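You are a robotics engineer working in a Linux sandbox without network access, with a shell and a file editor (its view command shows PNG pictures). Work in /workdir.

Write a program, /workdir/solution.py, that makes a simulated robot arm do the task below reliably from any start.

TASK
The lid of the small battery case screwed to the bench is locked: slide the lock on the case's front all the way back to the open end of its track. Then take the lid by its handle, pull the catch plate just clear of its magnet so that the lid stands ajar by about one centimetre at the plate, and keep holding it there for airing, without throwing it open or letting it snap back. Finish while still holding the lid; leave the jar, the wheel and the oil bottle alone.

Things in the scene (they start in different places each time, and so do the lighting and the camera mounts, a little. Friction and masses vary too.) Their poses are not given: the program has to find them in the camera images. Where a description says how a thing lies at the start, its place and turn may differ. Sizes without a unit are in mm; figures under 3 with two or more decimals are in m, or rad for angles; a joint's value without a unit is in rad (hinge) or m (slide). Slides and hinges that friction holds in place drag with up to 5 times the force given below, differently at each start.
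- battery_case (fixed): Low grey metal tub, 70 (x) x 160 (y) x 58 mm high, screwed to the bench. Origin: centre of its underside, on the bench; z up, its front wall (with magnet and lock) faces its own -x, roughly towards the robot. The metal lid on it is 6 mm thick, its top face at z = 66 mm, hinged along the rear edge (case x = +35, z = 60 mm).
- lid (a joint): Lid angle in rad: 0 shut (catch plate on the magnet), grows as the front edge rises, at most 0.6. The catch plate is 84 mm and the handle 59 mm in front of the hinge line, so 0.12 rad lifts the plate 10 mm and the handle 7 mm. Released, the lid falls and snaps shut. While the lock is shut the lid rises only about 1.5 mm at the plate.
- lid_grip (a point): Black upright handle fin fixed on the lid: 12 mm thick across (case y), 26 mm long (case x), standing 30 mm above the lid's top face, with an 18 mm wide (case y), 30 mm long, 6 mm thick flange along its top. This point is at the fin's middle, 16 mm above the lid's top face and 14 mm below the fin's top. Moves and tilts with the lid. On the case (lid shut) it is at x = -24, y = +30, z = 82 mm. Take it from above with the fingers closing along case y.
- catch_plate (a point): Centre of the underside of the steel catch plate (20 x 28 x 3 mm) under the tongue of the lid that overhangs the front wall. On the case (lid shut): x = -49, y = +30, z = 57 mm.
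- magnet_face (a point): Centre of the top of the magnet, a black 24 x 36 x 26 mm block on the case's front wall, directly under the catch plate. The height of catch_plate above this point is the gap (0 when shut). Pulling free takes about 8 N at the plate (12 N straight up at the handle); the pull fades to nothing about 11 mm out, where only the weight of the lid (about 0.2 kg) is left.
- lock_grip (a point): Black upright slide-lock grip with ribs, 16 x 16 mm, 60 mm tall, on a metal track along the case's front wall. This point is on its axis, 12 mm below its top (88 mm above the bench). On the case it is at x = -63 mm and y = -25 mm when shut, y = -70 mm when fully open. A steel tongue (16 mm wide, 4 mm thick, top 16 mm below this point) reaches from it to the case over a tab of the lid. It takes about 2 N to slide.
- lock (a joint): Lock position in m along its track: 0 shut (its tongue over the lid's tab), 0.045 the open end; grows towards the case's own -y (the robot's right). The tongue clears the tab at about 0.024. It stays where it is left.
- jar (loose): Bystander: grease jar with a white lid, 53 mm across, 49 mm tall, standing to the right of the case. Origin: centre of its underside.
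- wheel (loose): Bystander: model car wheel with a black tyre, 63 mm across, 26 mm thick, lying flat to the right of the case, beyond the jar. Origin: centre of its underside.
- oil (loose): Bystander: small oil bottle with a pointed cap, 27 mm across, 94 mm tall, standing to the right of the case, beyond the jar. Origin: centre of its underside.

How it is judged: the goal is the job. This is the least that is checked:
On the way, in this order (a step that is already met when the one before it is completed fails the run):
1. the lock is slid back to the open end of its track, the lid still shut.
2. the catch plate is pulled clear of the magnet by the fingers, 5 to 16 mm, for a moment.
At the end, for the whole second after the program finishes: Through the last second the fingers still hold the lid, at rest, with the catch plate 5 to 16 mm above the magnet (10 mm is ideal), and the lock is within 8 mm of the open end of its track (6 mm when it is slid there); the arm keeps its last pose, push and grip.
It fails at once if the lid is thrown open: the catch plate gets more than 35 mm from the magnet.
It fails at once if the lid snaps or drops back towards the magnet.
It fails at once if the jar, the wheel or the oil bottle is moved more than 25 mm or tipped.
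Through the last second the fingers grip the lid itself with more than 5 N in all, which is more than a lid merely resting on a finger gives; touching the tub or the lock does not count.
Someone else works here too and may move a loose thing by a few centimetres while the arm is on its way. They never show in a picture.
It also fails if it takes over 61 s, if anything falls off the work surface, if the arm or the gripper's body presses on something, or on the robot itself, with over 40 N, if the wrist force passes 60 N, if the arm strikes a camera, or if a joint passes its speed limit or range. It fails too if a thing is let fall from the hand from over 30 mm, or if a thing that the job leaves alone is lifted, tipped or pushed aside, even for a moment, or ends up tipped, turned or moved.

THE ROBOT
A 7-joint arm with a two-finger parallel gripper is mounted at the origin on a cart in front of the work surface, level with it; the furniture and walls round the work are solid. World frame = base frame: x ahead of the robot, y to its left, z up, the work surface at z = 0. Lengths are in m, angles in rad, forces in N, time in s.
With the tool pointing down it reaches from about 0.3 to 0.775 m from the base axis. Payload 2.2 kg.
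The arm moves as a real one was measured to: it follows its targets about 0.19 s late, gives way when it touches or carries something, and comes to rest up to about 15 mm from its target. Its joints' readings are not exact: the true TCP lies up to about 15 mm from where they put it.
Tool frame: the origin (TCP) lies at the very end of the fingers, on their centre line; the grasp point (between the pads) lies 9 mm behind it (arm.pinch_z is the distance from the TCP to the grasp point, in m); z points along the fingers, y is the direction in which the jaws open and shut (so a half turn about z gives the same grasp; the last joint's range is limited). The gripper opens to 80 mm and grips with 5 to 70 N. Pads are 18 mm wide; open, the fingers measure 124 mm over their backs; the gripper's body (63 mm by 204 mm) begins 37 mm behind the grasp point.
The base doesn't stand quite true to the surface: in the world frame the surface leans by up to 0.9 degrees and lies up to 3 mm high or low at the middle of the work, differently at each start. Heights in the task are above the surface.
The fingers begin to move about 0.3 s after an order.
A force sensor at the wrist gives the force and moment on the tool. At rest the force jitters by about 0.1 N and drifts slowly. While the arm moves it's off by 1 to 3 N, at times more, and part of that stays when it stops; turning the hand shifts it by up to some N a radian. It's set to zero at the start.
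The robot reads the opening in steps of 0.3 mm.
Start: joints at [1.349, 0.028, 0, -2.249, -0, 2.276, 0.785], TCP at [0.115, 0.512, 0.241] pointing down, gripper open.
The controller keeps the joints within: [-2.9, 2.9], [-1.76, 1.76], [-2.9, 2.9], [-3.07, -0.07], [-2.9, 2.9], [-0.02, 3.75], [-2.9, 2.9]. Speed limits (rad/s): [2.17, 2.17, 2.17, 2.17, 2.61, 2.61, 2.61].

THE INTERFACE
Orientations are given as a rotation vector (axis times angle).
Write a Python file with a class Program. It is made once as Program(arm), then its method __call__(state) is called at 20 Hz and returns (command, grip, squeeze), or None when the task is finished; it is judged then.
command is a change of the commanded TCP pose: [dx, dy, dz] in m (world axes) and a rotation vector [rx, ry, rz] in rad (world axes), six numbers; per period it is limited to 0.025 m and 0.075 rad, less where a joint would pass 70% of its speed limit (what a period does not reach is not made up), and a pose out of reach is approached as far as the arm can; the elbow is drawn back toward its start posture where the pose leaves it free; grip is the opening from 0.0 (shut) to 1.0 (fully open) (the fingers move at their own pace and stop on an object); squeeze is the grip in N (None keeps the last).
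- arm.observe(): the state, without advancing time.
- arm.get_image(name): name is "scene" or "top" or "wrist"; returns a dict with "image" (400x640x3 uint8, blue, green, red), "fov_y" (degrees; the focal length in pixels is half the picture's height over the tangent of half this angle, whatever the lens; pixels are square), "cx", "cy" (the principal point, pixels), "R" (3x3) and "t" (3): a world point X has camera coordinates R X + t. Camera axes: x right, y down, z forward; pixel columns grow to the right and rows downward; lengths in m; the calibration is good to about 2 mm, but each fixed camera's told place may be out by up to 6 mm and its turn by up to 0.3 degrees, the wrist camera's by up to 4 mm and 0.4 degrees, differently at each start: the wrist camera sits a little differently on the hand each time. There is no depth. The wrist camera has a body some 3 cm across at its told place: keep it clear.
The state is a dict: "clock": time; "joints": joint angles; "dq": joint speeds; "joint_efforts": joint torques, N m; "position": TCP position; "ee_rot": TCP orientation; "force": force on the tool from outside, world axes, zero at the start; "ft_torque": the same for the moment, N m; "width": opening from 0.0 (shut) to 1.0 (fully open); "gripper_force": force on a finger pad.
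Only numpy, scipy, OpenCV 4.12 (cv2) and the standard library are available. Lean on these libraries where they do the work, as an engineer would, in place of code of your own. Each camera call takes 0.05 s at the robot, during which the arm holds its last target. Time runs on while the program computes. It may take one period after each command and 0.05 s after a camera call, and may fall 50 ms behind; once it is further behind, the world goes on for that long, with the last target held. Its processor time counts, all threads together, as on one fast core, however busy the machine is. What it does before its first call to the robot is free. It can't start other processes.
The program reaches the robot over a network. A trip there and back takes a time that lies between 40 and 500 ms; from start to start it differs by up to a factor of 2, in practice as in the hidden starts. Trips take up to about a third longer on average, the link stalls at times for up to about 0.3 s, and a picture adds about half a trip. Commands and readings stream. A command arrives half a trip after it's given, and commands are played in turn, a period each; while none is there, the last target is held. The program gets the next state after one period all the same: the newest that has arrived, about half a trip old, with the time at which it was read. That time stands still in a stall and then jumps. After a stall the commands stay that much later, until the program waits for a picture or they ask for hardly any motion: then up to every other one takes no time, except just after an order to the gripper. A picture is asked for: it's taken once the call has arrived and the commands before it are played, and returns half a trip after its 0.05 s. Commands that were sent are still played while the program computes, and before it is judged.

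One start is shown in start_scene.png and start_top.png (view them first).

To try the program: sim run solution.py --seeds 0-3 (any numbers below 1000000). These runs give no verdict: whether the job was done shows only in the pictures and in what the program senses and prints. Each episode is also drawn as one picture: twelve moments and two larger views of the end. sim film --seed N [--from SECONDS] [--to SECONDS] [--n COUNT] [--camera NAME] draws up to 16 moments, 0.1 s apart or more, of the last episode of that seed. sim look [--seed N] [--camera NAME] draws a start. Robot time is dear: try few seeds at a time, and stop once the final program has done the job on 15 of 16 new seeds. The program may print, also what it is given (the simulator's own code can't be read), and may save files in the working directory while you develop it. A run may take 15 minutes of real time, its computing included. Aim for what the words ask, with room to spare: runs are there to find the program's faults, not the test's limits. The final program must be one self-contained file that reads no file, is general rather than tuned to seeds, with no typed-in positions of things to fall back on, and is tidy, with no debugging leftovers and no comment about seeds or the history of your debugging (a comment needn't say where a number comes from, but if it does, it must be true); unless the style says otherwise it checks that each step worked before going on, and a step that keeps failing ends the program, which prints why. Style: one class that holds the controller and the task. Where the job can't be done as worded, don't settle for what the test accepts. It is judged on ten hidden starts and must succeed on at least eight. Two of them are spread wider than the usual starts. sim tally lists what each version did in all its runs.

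View /workdir/start_scene.png

View /workdir/start_top.png

```bash
cd /workdir; ls -la; sim --help; sim run --help; sim look --help; sim film --help; nproc; python3 -V; python3 -c "import cv2, scipy, numpy; print(cv2.__version__, scipy.__version__, numpy.__version__)"; python3 -c "import matplotlib"
```

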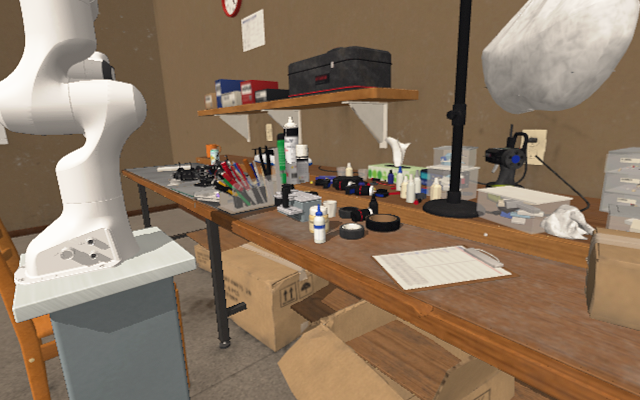

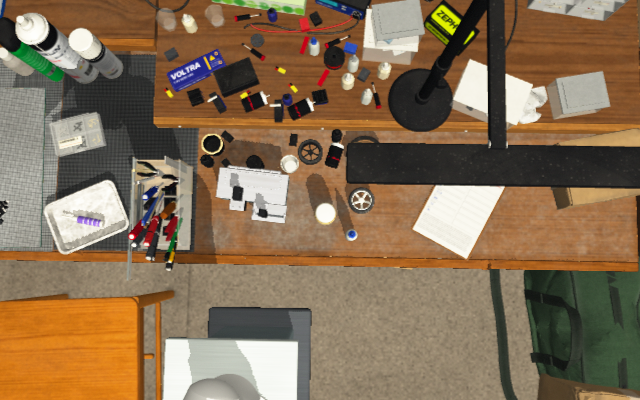

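```text
total 740
drwxr-xr-x  3 agent agent   4096 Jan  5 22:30 .
drwxr-xr-x 23 root  root    4096 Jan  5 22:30 ..
drwxr-xr-x  2 agent agent   4096 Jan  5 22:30 pics
-rw-r--r--  1 agent agent 349590 Jan  1  1970 start_scene.png
-rw-r--r--  1 agent agent 389760 Jan  1  1970 start_top.png
usage: sim [-h] {run,look,film,tally} ...

positional arguments:
  {run,look,film,tally}

options:
  -h, --help            show this help message and exit
usage: sim run [-h] [--seeds SEEDS] [--film] program

positional arguments:
  program

options:
  -h, --help     show this help message and exit
  --seeds SEEDS
  --film
usage: sim look [-h] [--seed SEED] [--camera CAMERA]

options:
  -h, --help       show this help message and exit
  --seed SEED
  --camera CAMERA
usage: sim film [-h] [--seed SEED] [--from START] [--to STOP] [--n N]
                [--camera CAMERA]

options:
  -h, --help       show this help message and exit
  --seed SEED
  --from START
  --to STOP
  --n N
  --camera CAMERA
4
Python 3.13.15
4.12.0 1.16.1 2.3.5
Traceback (most recent call last):
  File "<string>", line 1, in <module>
    import matplotlib
ModuleNotFoundError: No module named 'matplotlib'
```

```bash
cd /workdir; for s in 0 1 2 3 4 5; do sim look --seed $s --camera top; done; sim look --seed 0 --camera wrist; ls pics; sim tally
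```

```text
picture: /workdir/pics/look_1.png
picture: /workdir/pics/look_2.png
picture: /workdir/pics/look_3.png
picture: /workdir/pics/look_4.png
picture: /workdir/pics/look_5.png
picture: /workdir/pics/look_6.png
picture: /workdir/pics/look_7.png
look_1.png
look_2.png
look_3.png
look_4.png
look_5.png
look_6.png
look_7.png
no runs yet
```

```bash
cd /workdir; python3 -c "
import cv2,numpy as np
im=[cv2.imread(f'pics/look_{i}.png') for i in range(1,8)]
print([i.shape for i in im])
cv2.imwrite('m.png',np.vstack([np.hstack(im[0:2]),np.hstack(im[2:4]),np.hstack(im[4:6])]))
"
```

View /workdir/m.png

View /workdir/pics/look_7.png

```text
[(400, 640, 3), (400, 640, 3), (400, 640, 3), (400, 640, 3), (400, 640, 3), (400, 640, 3), (400, 640, 3)]
```

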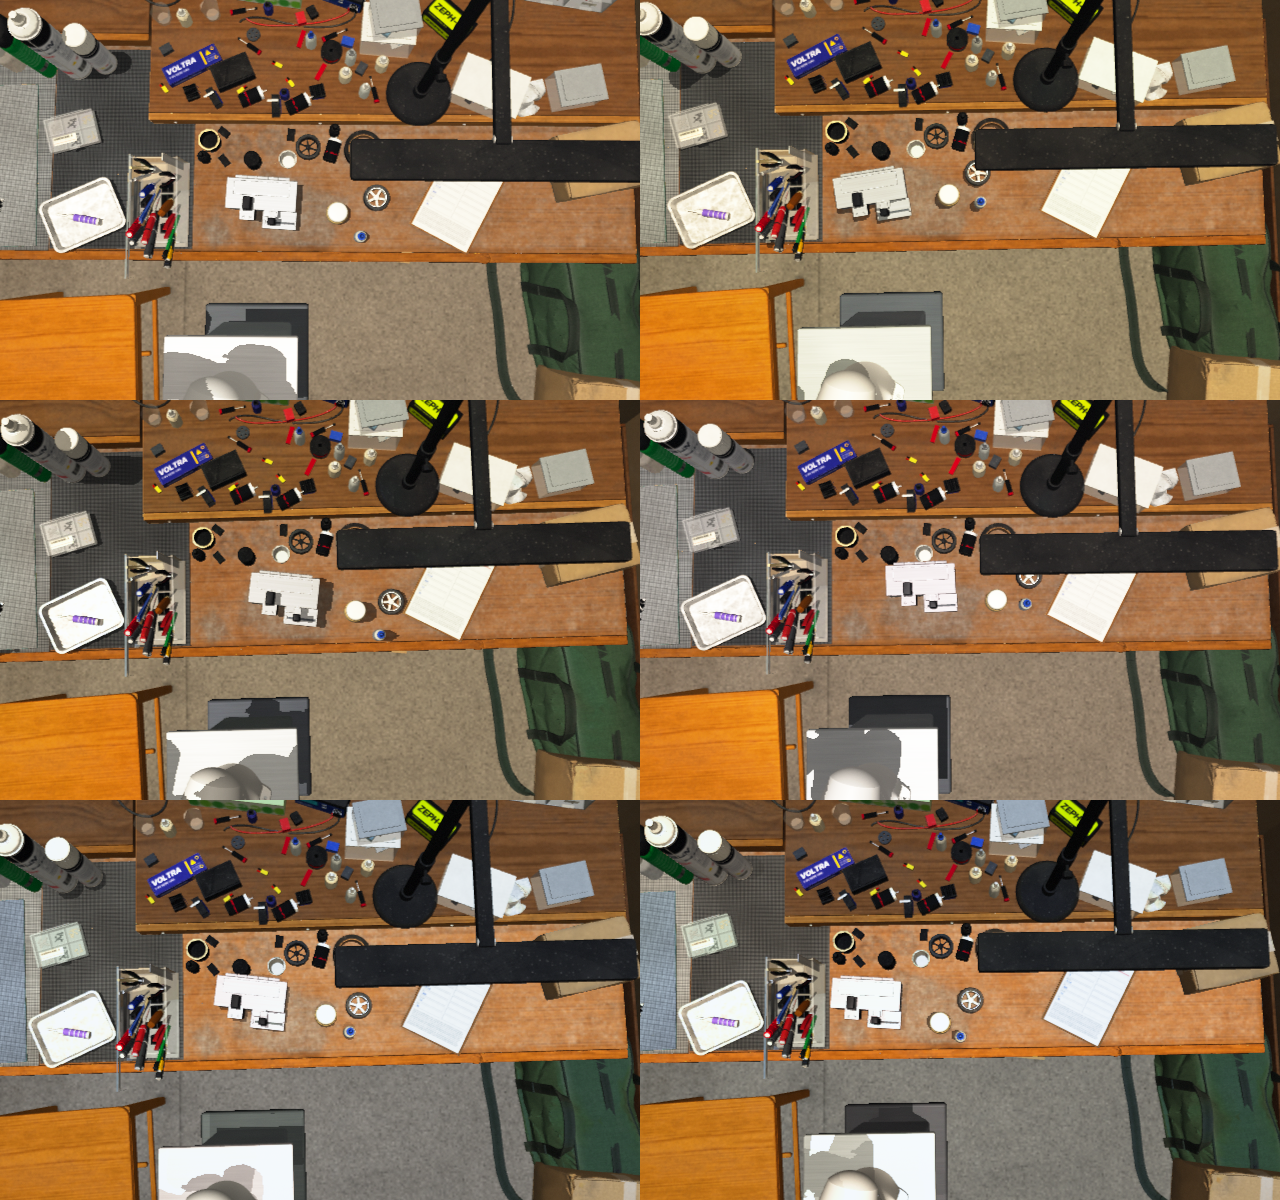

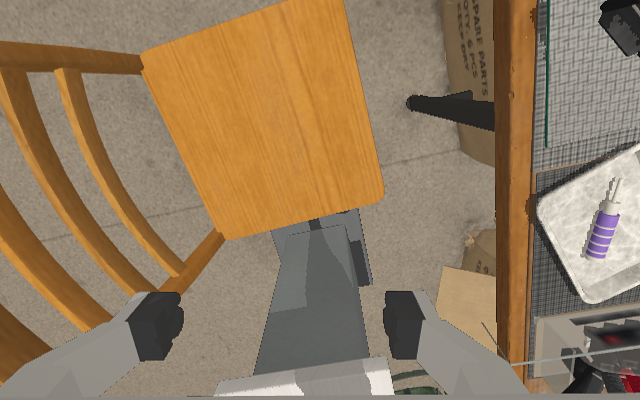

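```bash
cd /workdir; mkdir -p d; cat > probe.py <<'E'
import numpy as np, cv2, pickle, time
from scipy.spatial.transform import Rotation as Rot
np.set_printoptions(precision=4,suppress=True,linewidth=200)
class Program:
    def __init__(s,arm):
        s.arm=arm; s.g=s.run(); s.pics=[]; s.log=[]
        st=arm.observe(); s.p=np.array(st['position']); s.R=Rot.from_rotvec(st['ee_rot']); s.grip=1.
        print(st, arm.pinch_z, s.R.as_matrix(), [a for a in dir(arm) if a[0]!='_'])
    def __call__(s,st):
        s.st=st; s.log.append((st,s.p.copy(),s.R.as_rotvec()))
        return next(s.g,None)
    def pic(s,n):
        im=s.arm.get_image(n); st=s.arm.observe(); s.pics.append((n,im,st))
        print(n,st['clock'],im['fov_y'],im['cx'],im['cy'],-im['R'].T@im['t'],st['position'],s.p); print(im['R'])
    def to(s,p,R):
        d=np.r_[p-s.p,(R*s.R.inv()).as_rotvec()]; s.p=p; s.R=R
        return d,s.grip,20
    def move(s,p,R,T):
        p0,R0=s.p,s.R; rv=(R*R0.inv()).as_rotvec(); n=int(T*20)
        for i in range(1,n+1):
            u=i/n; u=u**3*(10-15*u+6*u*u)
            yield s.to(p0+u*(np.array(p)-p0),Rot.from_rotvec(u*rv)*R0)
    def wait(s,T):
        for i in range(int(T*20)): yield s.to(s.p,s.R)
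    def run(s):
        for n in ('top','scene','wrist'): s.pic(n)
        p0,R0=s.p,s.R; a0=np.arctan2(p0[1],p0[0]); r0=np.hypot(*p0[:2])
        for i in range(1,71):
            u=i/70; u=u**3*(10-15*u+6*u*u); a=a0*(1-u); r=r0+(0.42-r0)*u
            yield s.to(np.array([r*np.cos(a),r*np.sin(a),p0[2]+0.03*u]),Rot.from_rotvec([0,0,a-a0])*R0)
        yield from s.wait(1.5); s.pic('wrist'); s.pic('top'); s.pic('scene')
        for p in ([.42,-.03,.2],[.45,-.03,.16],[.45,0.01,.16],[.45,-.07,.16],[.40,-.03,.16]):
            yield from s.move(p,s.R,1.2); yield from s.wait(1.5); s.pic('wrist')
        s.pic('scene')
        s.grip=0.4; yield from s.wait(1.5); s.pic('wrist')
        s.grip=0.; yield from s.wait(1.5); s.pic('wrist')
        pickle.dump((s.pics,s.log),open(f'd/probe_{int(s.pics[0][1]["image"].sum())}.pk','wb'))
E
time sim run probe.py --seeds 0; ls d
```

```text
seed 0: ran (28.64 s)
  peaks (forces smoothed over 0.04 s; joint_speed as a share of its limit): {'wrist_N': 0.54, 'joint_speed': 0.23}
  printed:
    {'clock': 0.0, 'joints': array([ 1.3489,  0.0266, -0.0014, -2.2482, -0.    ,  2.2765,  0.7854]), 'dq': array([-0.0029, -0.0012, -0.0025, -0.0002,  0.0014,  0.0044,  0.0002]), 'joint_efforts': array([  0.1155, -29.0542,   0.2256,  20.5762,   0.4621,   2.1875,  -0.056 ]), 'position': array([0.1163, 0.5123, 0.242 ]), 'ee_rot': array([-2.4543, -1.9595, -0.0022]), 'force': array([0., 0., 0.]), 'ft_torque': array([-0.0019, -0.0012, -0.0029]), 'gripper_force': 0.0, 'width': 0.9994285714285716} 0.0088 [[ 0.2214  0.9752  0.0004]
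     [ 0.9752 -0.2214  0.0017]
     [ 0.0017  0.     -1.    ]] ['PlanningError', 'get_image', 'observe', 'pinch_z']
    top 0.2667 38.55755021837653 315.16990864712665 201.34521831967618 [ 0.3624 -0.2097  1.3935] [0.1163 0.5123 0.242 ] [0.1163 0.5123 0.242 ]
    [[ 0.0027 -1.     -0.0066]
     [-0.9965 -0.0021 -0.0835]
     [ 0.0835  0.0068 -0.9965]]
    scene 0.6833 63.219024175778465 320.96335457629186 196.25295749067848 [-0.081  -0.8533  0.2676] [0.1163 0.5123 0.242 ] [0.1163 0.5123 0.242 ]
    [[ 0.7553 -0.6543 -0.0374]
     [-0.1719 -0.1427 -0.9747]
     [ 0.6324  0.7426 -0.2202]]
    wrist 1.0583 70.38903457822798 319.43354573361864 199.25641328199305 [0.149  0.5823 0.3351] [0.1163 0.5123 0.242 ] [0.1163 0.5123 0.242 ]
    [[ 0.9754 -0.2203  0.0007]
     [-0.2065 -0.9134  0.3508]
     [-0.0767 -0.3424 -0.9364]]
    wrist 6.4583 70.38903457822798 319.43354573361864 199.25641328199305 [ 0.5009 -0.0169  0.3652] [ 0.4263 -0.0018  0.2712] [0.42  0.    0.272]
    [[-0.0026 -0.9999  0.0168]
     [-0.9397  0.0082  0.3419]
     [-0.342  -0.0149 -0.9396]]
    top 6.8417 38.55755021837653 315.16990864712665 201.34521831967618 [ 0.3624 -0.2097  1.3935] [ 0.4262 -0.002   0.2713] [0.42  0.    0.272]
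    [[ 0.0027 -1.     -0.0066]
     [-0.9965 -0.0021 -0.0835]
     [ 0.0835  0.0068 -0.9965]]
    scene 7.2333 63.219024175778465 320.96335457629186 196.25295749067848 [-0.081  -0.8533  0.2676] [ 0.4262 -0.002   0.2713] [0.42  0.    0.272]
    [[ 0.7553 -0.6543 -0.0374]
     [-0.1719 -0.1427 -0.9747]
     [ 0.6324  0.7426 -0.2202]]
    wrist 10.3833 70.38903457822798 319.43354573361864 199.25641328199305 [ 0.4964 -0.0469  0.2945] [ 0.4197 -0.0316  0.2023] [ 0.42 -0.03  0.2 ]
    [[-0.0013 -0.9999  0.0144]
     [-0.9313  0.0065  0.3641]
     [-0.3641 -0.0129 -0.9313]]
    wrist 13.4833 70.38903457822798 319.43354573361864 199.25641328199305 [ 0.5221 -0.0465  0.2536] [ 0.4455 -0.0313  0.1612] [ 0.45 -0.03  0.16]
    [[-0.0009 -0.9999  0.0143]
     [-0.9321  0.006   0.3621]
     [-0.3621 -0.013  -0.932 ]]
    wrist 16.6167 70.38903457822798 319.43354573361864 199.25641328199305 [ 0.5234 -0.0091  0.2536] [0.4466 0.0047 0.1612] [0.45 0.01 0.16]
    [[ 0.0212 -0.9997  0.012 ]
     [-0.9323 -0.0155  0.3614]
     [-0.3611 -0.0188 -0.9324]]
    wrist 19.7417 70.38903457822798 319.43354573361864 199.25641328199305 [ 0.5218 -0.086   0.2541] [ 0.4455 -0.0702  0.1616] [ 0.45 -0.07  0.16]
    [[-0.0029 -0.9999  0.0098]
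     [-0.933   0.0062  0.3599]
     [-0.3599 -0.0081 -0.9329]]
    wrist 22.8833 70.38903457822798 319.43354573361864 199.25641328199305 [ 0.4809 -0.0499  0.249 ] [ 0.4031 -0.0358  0.1575] [ 0.4  -0.03  0.16]
    [[ 0.0205 -0.9997  0.0089]
     [-0.9283 -0.0158  0.3716]
     [-0.3714 -0.0159 -0.9284]]
    scene 23.2417 63.219024175778465 320.96335457629186 196.25295749067848 [-0.081  -0.8533  0.2676] [ 0.4031 -0.0358  0.1575] [ 0.4  -0.03  0.16]
    [[ 0.7553 -0.6543 -0.0374]
     [-0.1719 -0.1427 -0.9747]
     [ 0.6324  0.7426 -0.2202]]
    wrist 25.1667 70.38903457822798 319.43354573361864 199.25641328199305 [ 0.4809 -0.0496  0.249 ] [ 0.4031 -0.0355  0.1575] [ 0.4  -0.03  0.16]
    [[ 0.0206 -0.9997  0.009 ]
     [-0.9283 -0.0158  0.3716]
     [-0.3713 -0.016  -0.9284]]
    wrist 27.2333 70.38903457822798 319.43354573361864 199.25641328199305 [ 0.4809 -0.0493  0.249 ] [ 0.4031 -0.0352  0.1575] [ 0.4  -0.03  0.16]
    [[ 0.0207 -0.9997  0.009 ]
     [-0.9283 -0.0159  0.3716]
     [-0.3713 -0.016  -0.9284]]
seed 0 drawn, picture: /workdir/pics/film_1_0.png
1 run
probe_84872545.pk

real	0m17.223s
user	0m0.021s
sys	0m0.004s
```

```bash
cd /workdir; python3 -c "
import cv2,numpy as np,pickle,glob
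P,L=pickle.load(open(glob.glob('d/probe*')[0],'rb'))
im=[p[1]['image'] for p in P[3:]]
im.append(im[0]*0)
cv2.imwrite('m.png',np.vstack([np.hstack(im[i:i+3]) for i in range(0,12,3)]))
cv2.imwrite('m2.png',cv2.resize(im[4],None,fx=2.5,fy=2.5,interpolation=cv2.INTER_CUBIC))
cv2.imwrite('m3.png',cv2.resize(P[0][1]['image'][150:260,200:340],None,fx=8,fy=8,interpolation=cv2.INTER_CUBIC))
"
```

View /workdir/m.png

View /workdir/m2.png

View /workdir/m3.png

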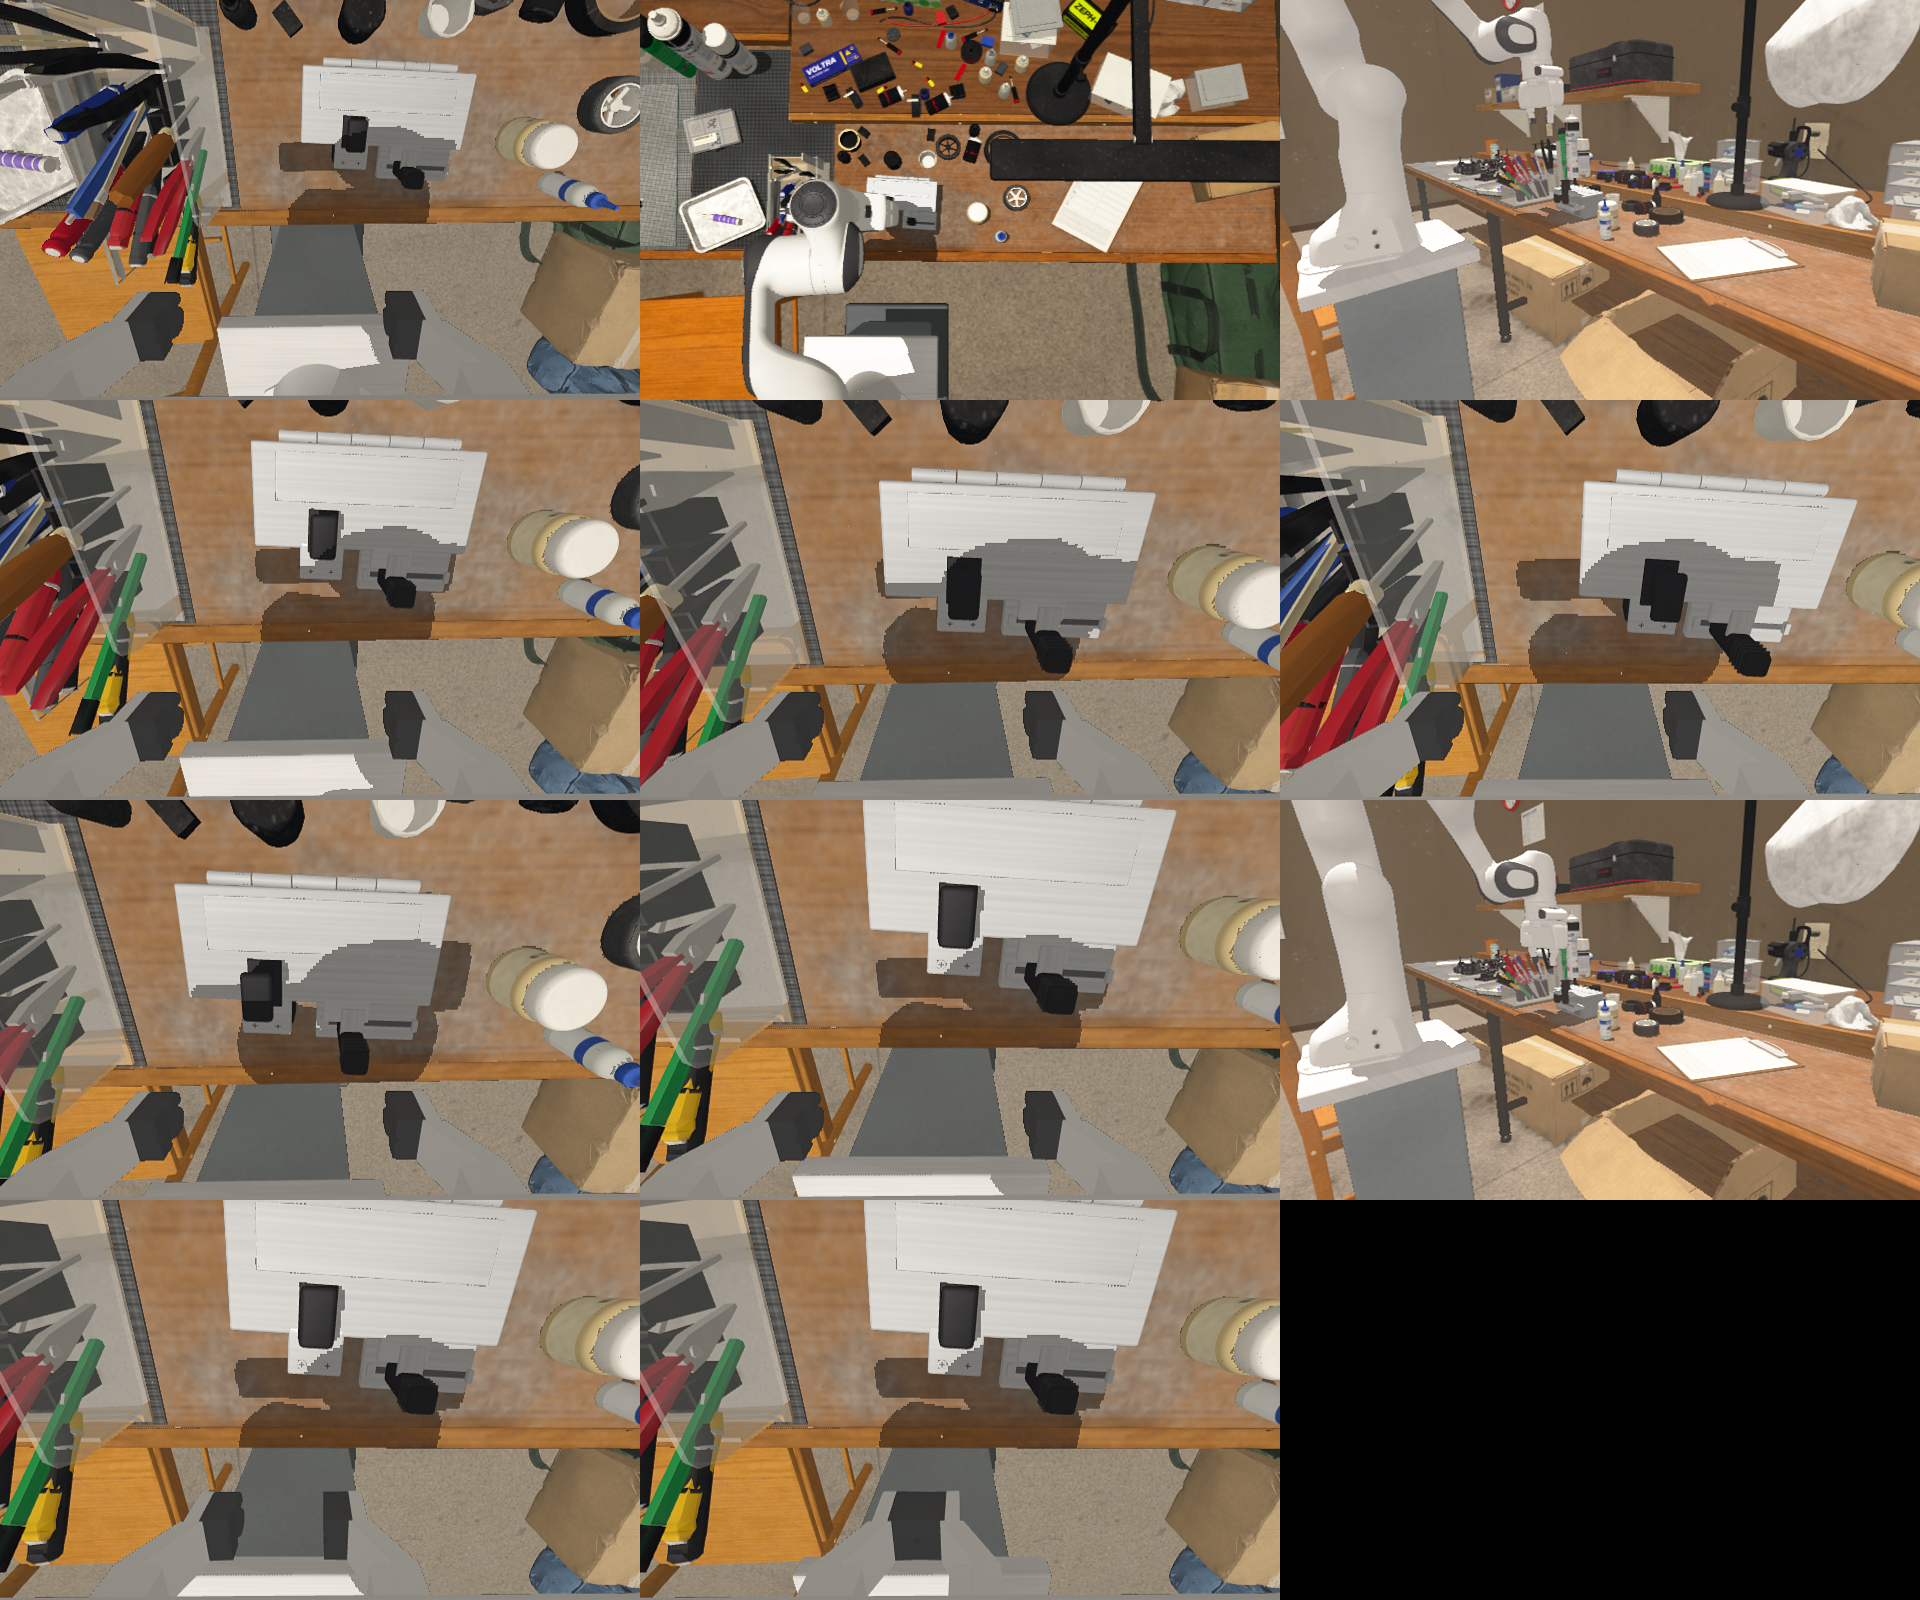

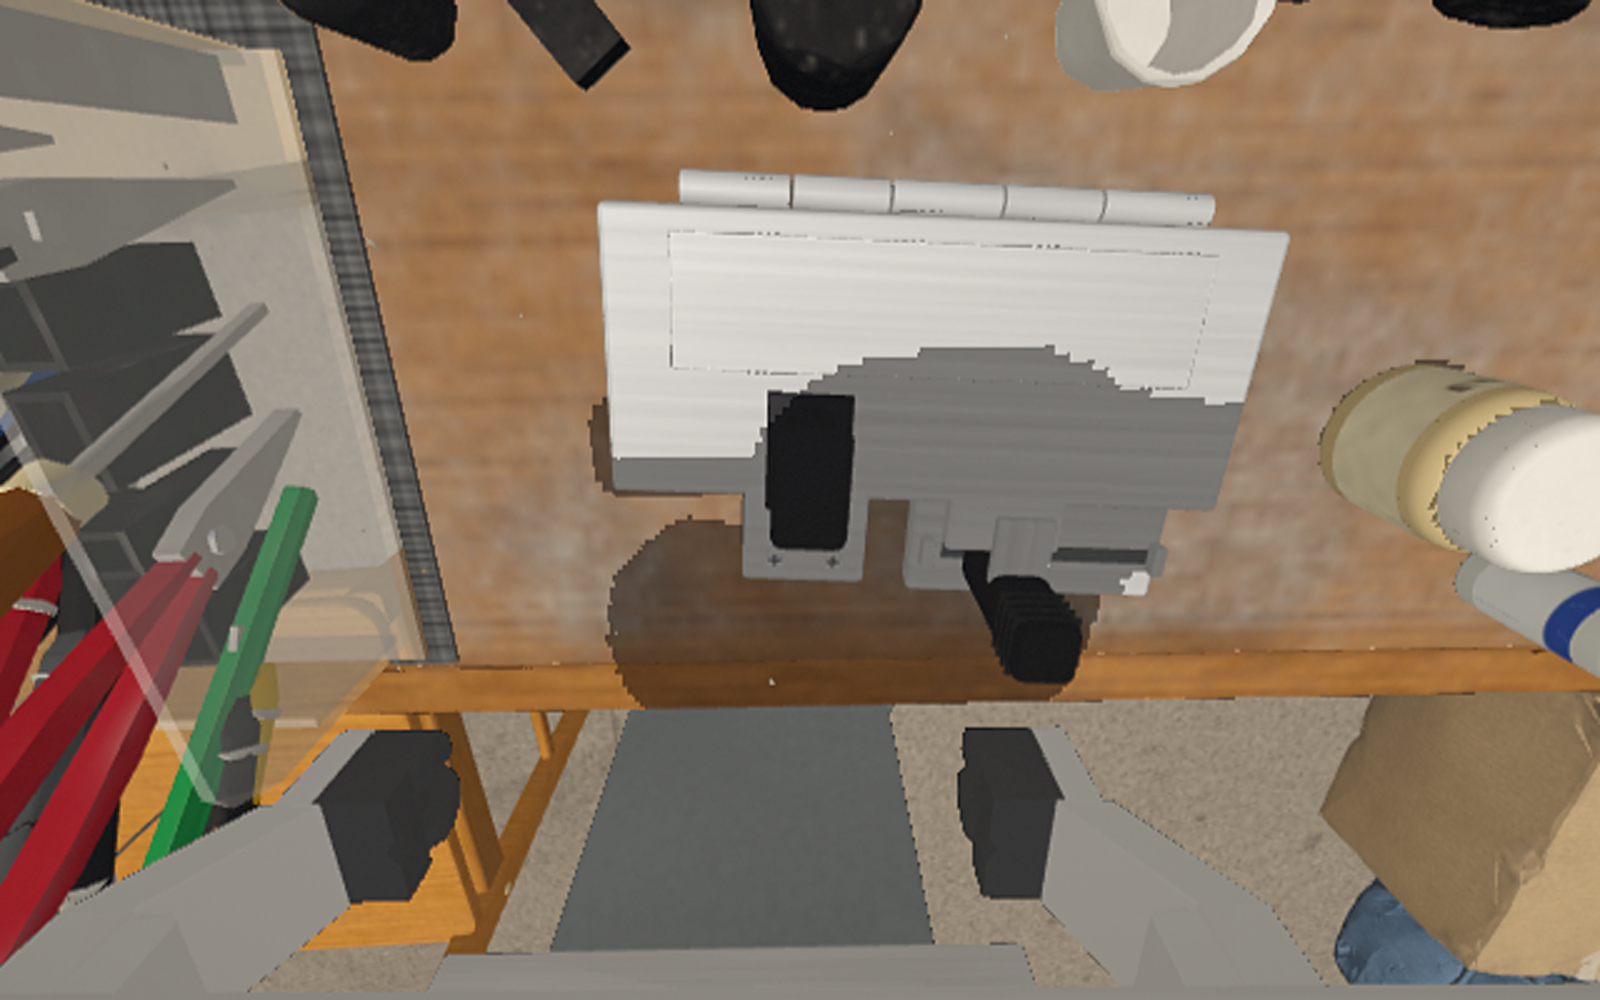

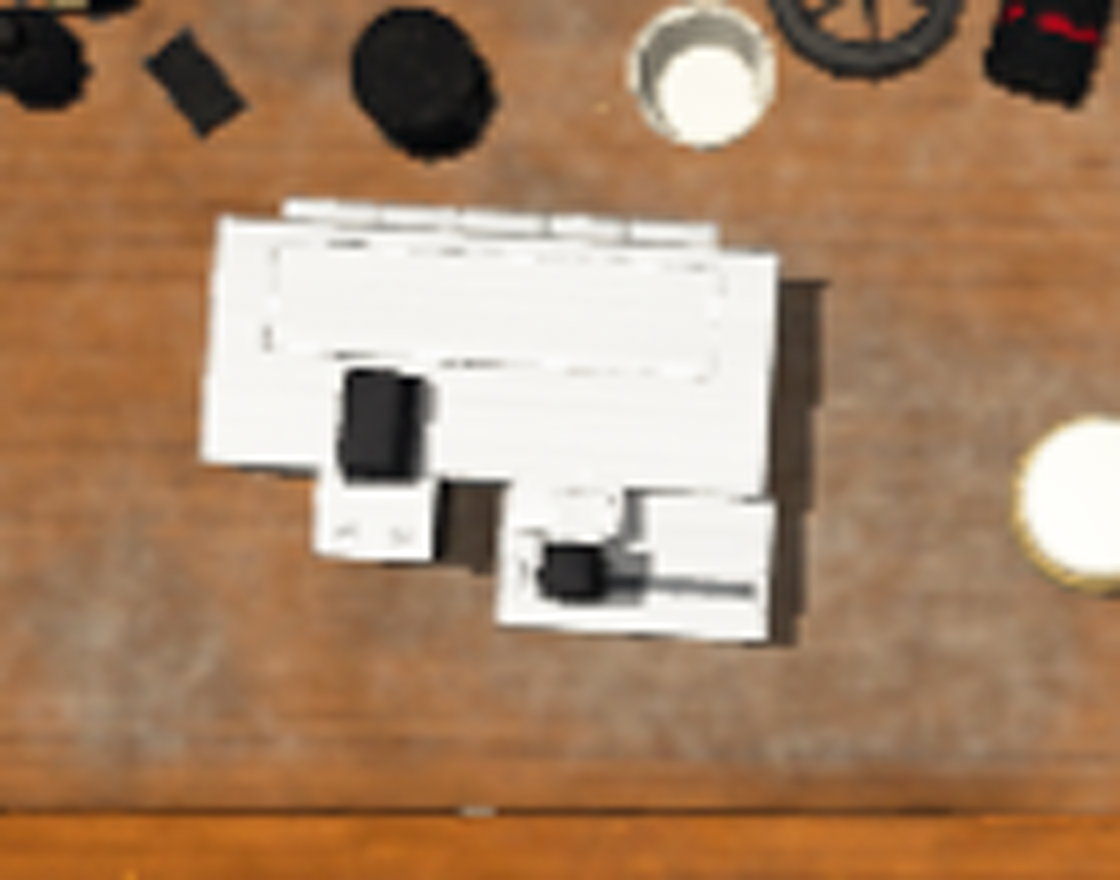

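```bash
cd /workdir; cat > a1.py <<'E'
import cv2,numpy as np,pickle,glob
from scipy.spatial.transform import Rotation as Rot
np.set_printoptions(precision=1,suppress=True,linewidth=200)
P,L=pickle.load(open(glob.glob('d/probe*')[0],'rb'))
for n,im,st in P:
    if n=='wrist':
        R=Rot.from_rotvec(st['ee_rot']).as_matrix()
        print(1000*R.T@(-im['R'].T@im['t']-st['position']), Rot.from_matrix(R.T@im['R'].T).as_rotvec(degrees=True))
for st,p,r in L[60:330:3]:
    print(round(st['clock'],2),p*1e3,(st['position']-p)*1e3,(Rot.from_rotvec(st['ee_rot'])*Rot.from_rotvec(r).inv()).as_rotvec(degrees=True),st['force'])
# orthophotos at z=66mm
out=[]
for k in (0,3,6,7,8,9):
    im=P[k][1]; f=200/np.tan(np.radians(im['fov_y']/2)); K=np.array([[f,0,im['cx']],[0,f,im['cy']],[0,0,1]])
    s=1/3000
    A=np.array([[0,-s,.56],[-s,0,.05],[0,0,.066]])
    H=K@(im['R']@A+np.outer(im['t'],[0,0,1]))
    out.append(cv2.warpPerspective(im['image'],H,(750,540),flags=cv2.INTER_CUBIC|cv2.WARP_INVERSE_MAP))
cv2.imwrite('m.png',np.vstack([np.hstack(out[i:i+2]) for i in (0,2,4)]))
E
python3 a1.py
```

View /workdir/m.png

```text
[ 75.6  16.4 -92.9] [-16.2 -16.2  88.9]
[ 75.8  16.3 -92.8] [-16.2 -16.2  88.9]
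[ 75.6  16.3 -92.9] [-16.2 -16.2  88.9]
[ 75.6  16.4 -92.9] [-16.2 -16.2  88.9]
[ 75.6  16.4 -92.9] [-16.2 -16.2  88.9]
[ 75.6  16.3 -92.9] [-16.2 -16.2  88.9]
[ 75.6  16.4 -92.9] [-16.2 -16.2  88.9]
[ 75.6  16.4 -92.9] [-16.2 -16.2  88.9]
[ 75.6  16.4 -92.9] [-16.2 -16.2  88.9]
4.08 [422.2  13.2 271.3] [16.  59.1 -6.5] [ 0.3 -0.1  8.7] [ 1.5 -1.7  0.5]
4.22 [420.9   4.9 271.7] [15.6 41.4 -5.5] [ 0.4 -0.2  6.4] [ 1.3 -2.1  0.3]
4.38 [420.2   1.  272. ] [13.9 25.1 -4.6] [ 0.5 -0.2  4.3] [ 0.6 -0.9  0. ]
4.53 [420.   0. 272.] [11.8 11.8 -4. ] [ 0.6 -0.2  2.5] [ 1.1 -1.1 -0.1]
4.66 [420.   0. 272.] [10.2  4.3 -3.5] [ 0.6 -0.3  1.5] [ 1.  -1.6 -0.1]
4.82 [420.   0. 272.] [ 9.1  0.1 -3.2] [ 0.3 -0.4  1. ] [ 1.  -1.3 -0.3]
4.98 [420.   0. 272.] [ 8.5 -1.3 -2.9] [-0.1 -0.4  0.9] [ 1.1 -1.  -0.3]
5.12 [420.   0. 272.] [ 8.2 -1.6 -2.6] [-0.4 -0.4  0.9] [ 0.5 -1.1 -0.3]
5.28 [420.   0. 272.] [ 8.  -2.2 -2.3] [-0.7 -0.5  0.9] [ 0.8 -1.3 -0. ]
5.42 [420.   0. 272.] [ 7.7 -2.4 -2. ] [-0.8 -0.5  0.7] [ 0.9 -1.2 -0.1]
5.57 [420.   0. 272.] [ 7.4 -2.4 -1.8] [-0.9 -0.5  0.5] [ 0.9 -1.4 -0. ]
5.72 [420.   0. 272.] [ 7.2 -2.2 -1.6] [-0.9 -0.5  0.3] [ 1.1 -1.1 -0.3]
5.87 [420.   0. 272.] [ 6.9 -2.  -1.4] [-0.9 -0.5  0.1] [ 1.1 -1.2  0. ]
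6.03 [420.   0. 272.] [ 6.7 -1.9 -1.2] [-0.9 -0.5 -0.1] [ 1.1 -1.1 -0. ]
7.33 [420.   -0.2 271.6] [ 6.2 -1.9 -0.4] [-0.9 -0.5 -0.2] [ 1.  -0.9 -0.3]
7.48 [420.   -1.9 267.4] [ 6.2 -0.1  3.9] [-0.9 -0.5 -0.2] [ 1.2 -0.9 -0.2]
7.64 [420.   -6.3 256.9] [ 6.1  4.3 14.4] [-0.9 -0.5 -0.2] [ 1.2 -0.9 -0.1]
7.79 [420.  -12.7 241.6] [ 5.5 10.4 29.1] [-0.9 -0.5 -0.2] [ 1.3 -0.7 -0. ]
7.93 [420.  -19.6 225. ] [ 3.  15.3 42.8] [-0.9 -0.1 -0.2] [ 1.2 -0.4  0.4]
8.09 [420.  -25.4 211. ] [ 0.3 16.2 48. ] [-0.9  0.3 -0.2] [ 0.9 -0.6  0.8]
8.22 [420.  -28.9 202.6] [-0.3 14.6 44.4] [-0.8  0.3 -0.2] [ 0.5 -0.9  0.5]
8.38 [420. -30. 200.] [-0.8  8.8 28.8] [-0.8  0.4 -0.1] [ 0.8 -1.7 -0.4]
8.54 [420. -30. 200.] [-1.   2.8 12.9] [-0.8  0.6 -0.1] [ 1.1 -1.1 -0.4]
8.69 [420. -30. 200.] [-0.8 -0.9  4.6] [-0.8  0.8 -0.2] [ 0.8 -1.4 -0.4]
8.84 [420. -30. 200.] [-0.6 -2.1  1.8] [-0.8  0.9 -0.2] [ 1.  -1.2 -0.2]
8.98 [420. -30. 200.] [-0.5 -1.9  1.7] [-0.8  0.9 -0.2] [ 0.8 -1.3  0.3]
9.14 [420. -30. 200.] [-0.4 -1.6  1.8] [-0.8  0.9 -0.1] [ 0.9 -1.   0.1]
9.28 [420. -30. 200.] [-0.4 -1.6  1.9] [-0.8  0.8 -0.1] [ 0.9 -1.   0.2]
9.44 [420. -30. 200.] [-0.4 -1.6  2. ] [-0.8  0.8 -0.2] [ 0.8 -1.2  0.3]
9.57 [420. -30. 200.] [-0.4 -1.6  2.1] [-0.8  0.8 -0.2] [ 1.  -1.2  0.2]
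9.74 [420. -30. 200.] [-0.4 -1.6  2.1] [-0.8  0.8 -0.2] [ 0.6 -1.2  0. ]
9.89 [420. -30. 200.] [-0.4 -1.6  2.2] [-0.8  0.8 -0.2] [ 0.7 -1.5  0. ]
10.48 [420.2 -30.  199.8] [-0.5 -1.7  2.6] [-0.8  0.8 -0.2] [ 1.1 -1.3  0.1]
10.63 [421.9 -30.  197.4] [-2.3 -1.7  4.9] [-0.8  0.8 -0.2] [ 0.9 -1.3  0.2]
10.77 [426.3 -30.  191.6] [-6.6 -1.7 10.8] [-0.8  0.8 -0.2] [ 0.8 -1.2  0.2]
10.93 [432.7 -30.  183.1] [-12.7  -1.5  19.1] [-0.8  0.7 -0.2] [ 1.  -1.4 -0. ]
11.08 [439.6 -30.  173.9] [-18.4  -1.4  26.3] [-0.8  0.6 -0.2] [ 0.9 -1.5 -0.2]
11.23 [445.4 -30.  166.1] [-21.8  -1.1  28.3] [-0.7  0.4 -0.1] [ 0.8 -0.8  0.2]
11.37 [448.9 -30.  161.4] [-22.5  -0.8  25.5] [-0.7  0.3 -0.1] [ 0.4 -1.3  0.1]
11.53 [450. -30. 160.] [-17.4  -0.7  17.4] [-0.7  0.3 -0.1] [ 0.8 -1.3  0.1]
11.68 [450. -30. 160.] [-11.9  -0.8   9.9] [-0.7  0.4 -0.1] [ 0.9 -1.7  0.1]
11.83 [450. -30. 160.] [-7.4 -1.   3.7] [-0.7  0.6 -0.1] [ 1.  -1.3 -0.4]
11.98 [450. -30. 160.] [-5.4 -1.1  1.2] [-0.8  0.7 -0.1] [ 1.4 -1.2 -0.1]
12.13 [450. -30. 160.] [-4.7 -1.2  1.1] [-0.8  0.7 -0.1] [ 1.  -1.2 -0.2]
12.26 [450. -30. 160.] [-4.5 -1.2  1.2] [-0.8  0.7 -0.1] [ 1.2 -1.1 -0.1]
12.43 [450. -30. 160.] [-4.5 -1.2  1.2] [-0.8  0.7 -0.1] [ 0.9 -1.  -0.1]
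12.57 [450. -30. 160.] [-4.5 -1.2  1.2] [-0.8  0.7 -0.1] [ 1.1 -1.2  0.1]
12.73 [450. -30. 160.] [-4.5 -1.2  1.2] [-0.8  0.7 -0.1] [ 0.9 -1.1 -0.2]
12.86 [450. -30. 160.] [-4.5 -1.2  1.2] [-0.8  0.7 -0.1] [ 1.  -1.2 -0.3]
13.03 [450. -30. 160.] [-4.5 -1.2  1.2] [-0.8  0.7 -0.1] [ 1.1 -1.1 -0.1]
13.61 [450.  -29.8 160. ] [-4.5 -1.5  1.2] [-0.8  0.7 -0.1] [ 1.1 -1.   0. ]
13.75 [450.  -27.4 160. ] [-4.5 -3.9  1.2] [-0.8  0.7 -0.1] [ 0.8 -1.2 -0.1]
13.91 [450.  -21.6 160. ] [-4.5 -9.6  1.2] [-0.8  0.7 -0.1] [ 1.  -1.2  0.1]
14.06 [450.  -13.1 160. ] [ -4.4 -17.5   1.2] [-0.8  0.7 -0.1] [ 0.9 -1.   0. ]
14.19 [450.   -3.9 160. ] [ -4.3 -24.5   1.2] [-0.7  0.7  0.2] [ 1.  -1.5 -0.1]
14.36 [450.    3.9 160. ] [ -4.  -26.8   1.2] [-0.7  0.7  0.7] [ 0.9 -1.5 -0.1]
14.51 [450.    8.6 160. ] [ -3.7 -24.5   1.2] [-0.6  0.7  1. ] [ 1.  -1.1  0.5]
14.66 [450.  10. 160.] [ -3.5 -17.7   1.2] [-0.6  0.7  1.1] [ 0.7 -1.2 -0.3]
14.81 [450.  10. 160.] [ -3.4 -10.4   1.2] [-0.6  0.6  1.2] [ 1.3 -0.7  0.3]
14.95 [450.  10. 160.] [-3.4 -6.4  1.2] [-0.7  0.6  1.2] [ 0.9 -1.  -0.3]
15.11 [450.  10. 160.] [-3.4 -5.6  1.2] [-0.7  0.6  1.1] [ 1.1 -1.2 -0.2]
15.26 [450.  10. 160.] [-3.4 -5.6  1.2] [-0.7  0.6  1.1] [ 0.8 -1.3  0. ]
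15.41 [450.  10. 160.] [-3.4 -5.6  1.2] [-0.7  0.6  1.1] [ 1.  -1.3  0.2]
15.56 [450.  10. 160.] [-3.4 -5.6  1.2] [-0.7  0.6  1.1] [ 0.8 -1.5  0.1]
15.7 [450.  10. 160.] [-3.4 -5.6  1.2] [-0.7  0.6  1.1] [ 0.8 -1.3  0.1]
15.85 [450.  10. 160.] [-3.4 -5.6  1.2] [-0.7  0.6  1.1] [ 0.9 -1.2  0.1]
16.01 [450.  10. 160.] [-3.4 -5.6  1.2] [-0.7  0.6  1.1] [ 1.  -1.2  0. ]
16.13 [450.  10. 160.] [-3.4 -5.5  1.2] [-0.7  0.6  1.1] [ 0.8 -1.3  0. ]
16.72 [450.    9.6 160. ] [-3.4 -4.8  1.2] [-0.7  0.6  1.1] [ 0.9 -1.   0.2]
16.87 [450.    4.8 160. ] [-3.4 -0.1  1.2] [-0.7  0.6  1.1] [ 0.9 -1.1 -0.1]
17.02 [450.   -6.8 160. ] [-3.4 11.6  1.2] [-0.7  0.6  1.1] [ 1.1 -1.1 -0.1]
17.17 [450.  -23.8 160. ] [-3.4 28.5  1.2] [-0.7  0.6  1.1] [ 0.9 -1.1  0.1]
17.31 [450.  -42.3 160. ] [-3.4 44.3  1.2] [-0.6  0.6  0.8] [ 0.5 -0.8 -0.1]
17.46 [450.  -57.8 160. ] [-3.5 50.8  1.2] [-0.6  0.7  0.1] [ 0.8 -0.6 -0.4]
17.61 [450.  -67.2 160. ] [-4.  43.7  1.3] [-0.6  0.7 -0.1] [ 1.  -0.1 -0.4]
17.77 [450.  -69.9 160. ] [-4.5 26.2  1.8] [-0.5  0.6 -0.3] [ 0.6 -1.3 -0.4]
17.91 [450. -70. 160.] [-4.8 11.5  2.1] [-0.5  0.5 -0.3] [ 1.1 -1.2 -0.3]
18.07 [450. -70. 160.] [-4.7  2.4  2. ] [-0.5  0.5 -0.3] [ 1.1 -1.1  0.3]
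18.2 [450. -70. 160.] [-4.5  0.4  1.8] [-0.5  0.5 -0.3] [ 1.  -1.3 -0.3]
18.34 [450. -70. 160.] [-4.4  0.4  1.6] [-0.5  0.6 -0.2] [ 1.1 -1.3 -0.2]
18.5 [450. -70. 160.] [-4.4  0.4  1.6] [-0.5  0.6 -0.2] [ 1.  -1.3  0. ]
18.67 [450. -70. 160.] [-4.4  0.2  1.6] [-0.5  0.6 -0.2] [ 0.9 -1.2 -0.2]
18.79 [450. -70. 160.] [-4.5 -0.1  1.6] [-0.5  0.6 -0.2] [ 1.1 -1.2 -0.2]
18.96 [450. -70. 160.] [-4.5 -0.2  1.6] [-0.5  0.6 -0.2] [ 1.  -1.2 -0. ]
19.11 [450. -70. 160.] [-4.5 -0.1  1.6] [-0.5  0.6 -0.2] [ 1.1 -1.3  0. ]
19.26 [450. -70. 160.] [-4.5 -0.1  1.6] [-0.5  0.6 -0.2] [ 1.  -1.1 -0.2]
19.85 [449.7 -69.8 160. ] [-4.2 -0.4  1.6] [-0.5  0.6 -0.2] [ 1.  -1.1 -0.2]
20.0 [446.8 -67.4 160. ] [-1.3 -2.8  1.6] [-0.5  0.6 -0.2] [ 1.1 -1.1 -0.1]
20.16 [439.5 -61.6 160. ] [ 6.  -8.6  1.6] [-0.5  0.6 -0.2] [ 1.2 -1.1 -0.2]
20.32 [428.9 -53.1 160. ] [ 16.7 -16.6   1.6] [-0.5  0.6 -0.2] [ 1.2 -1.4  0.1]
```

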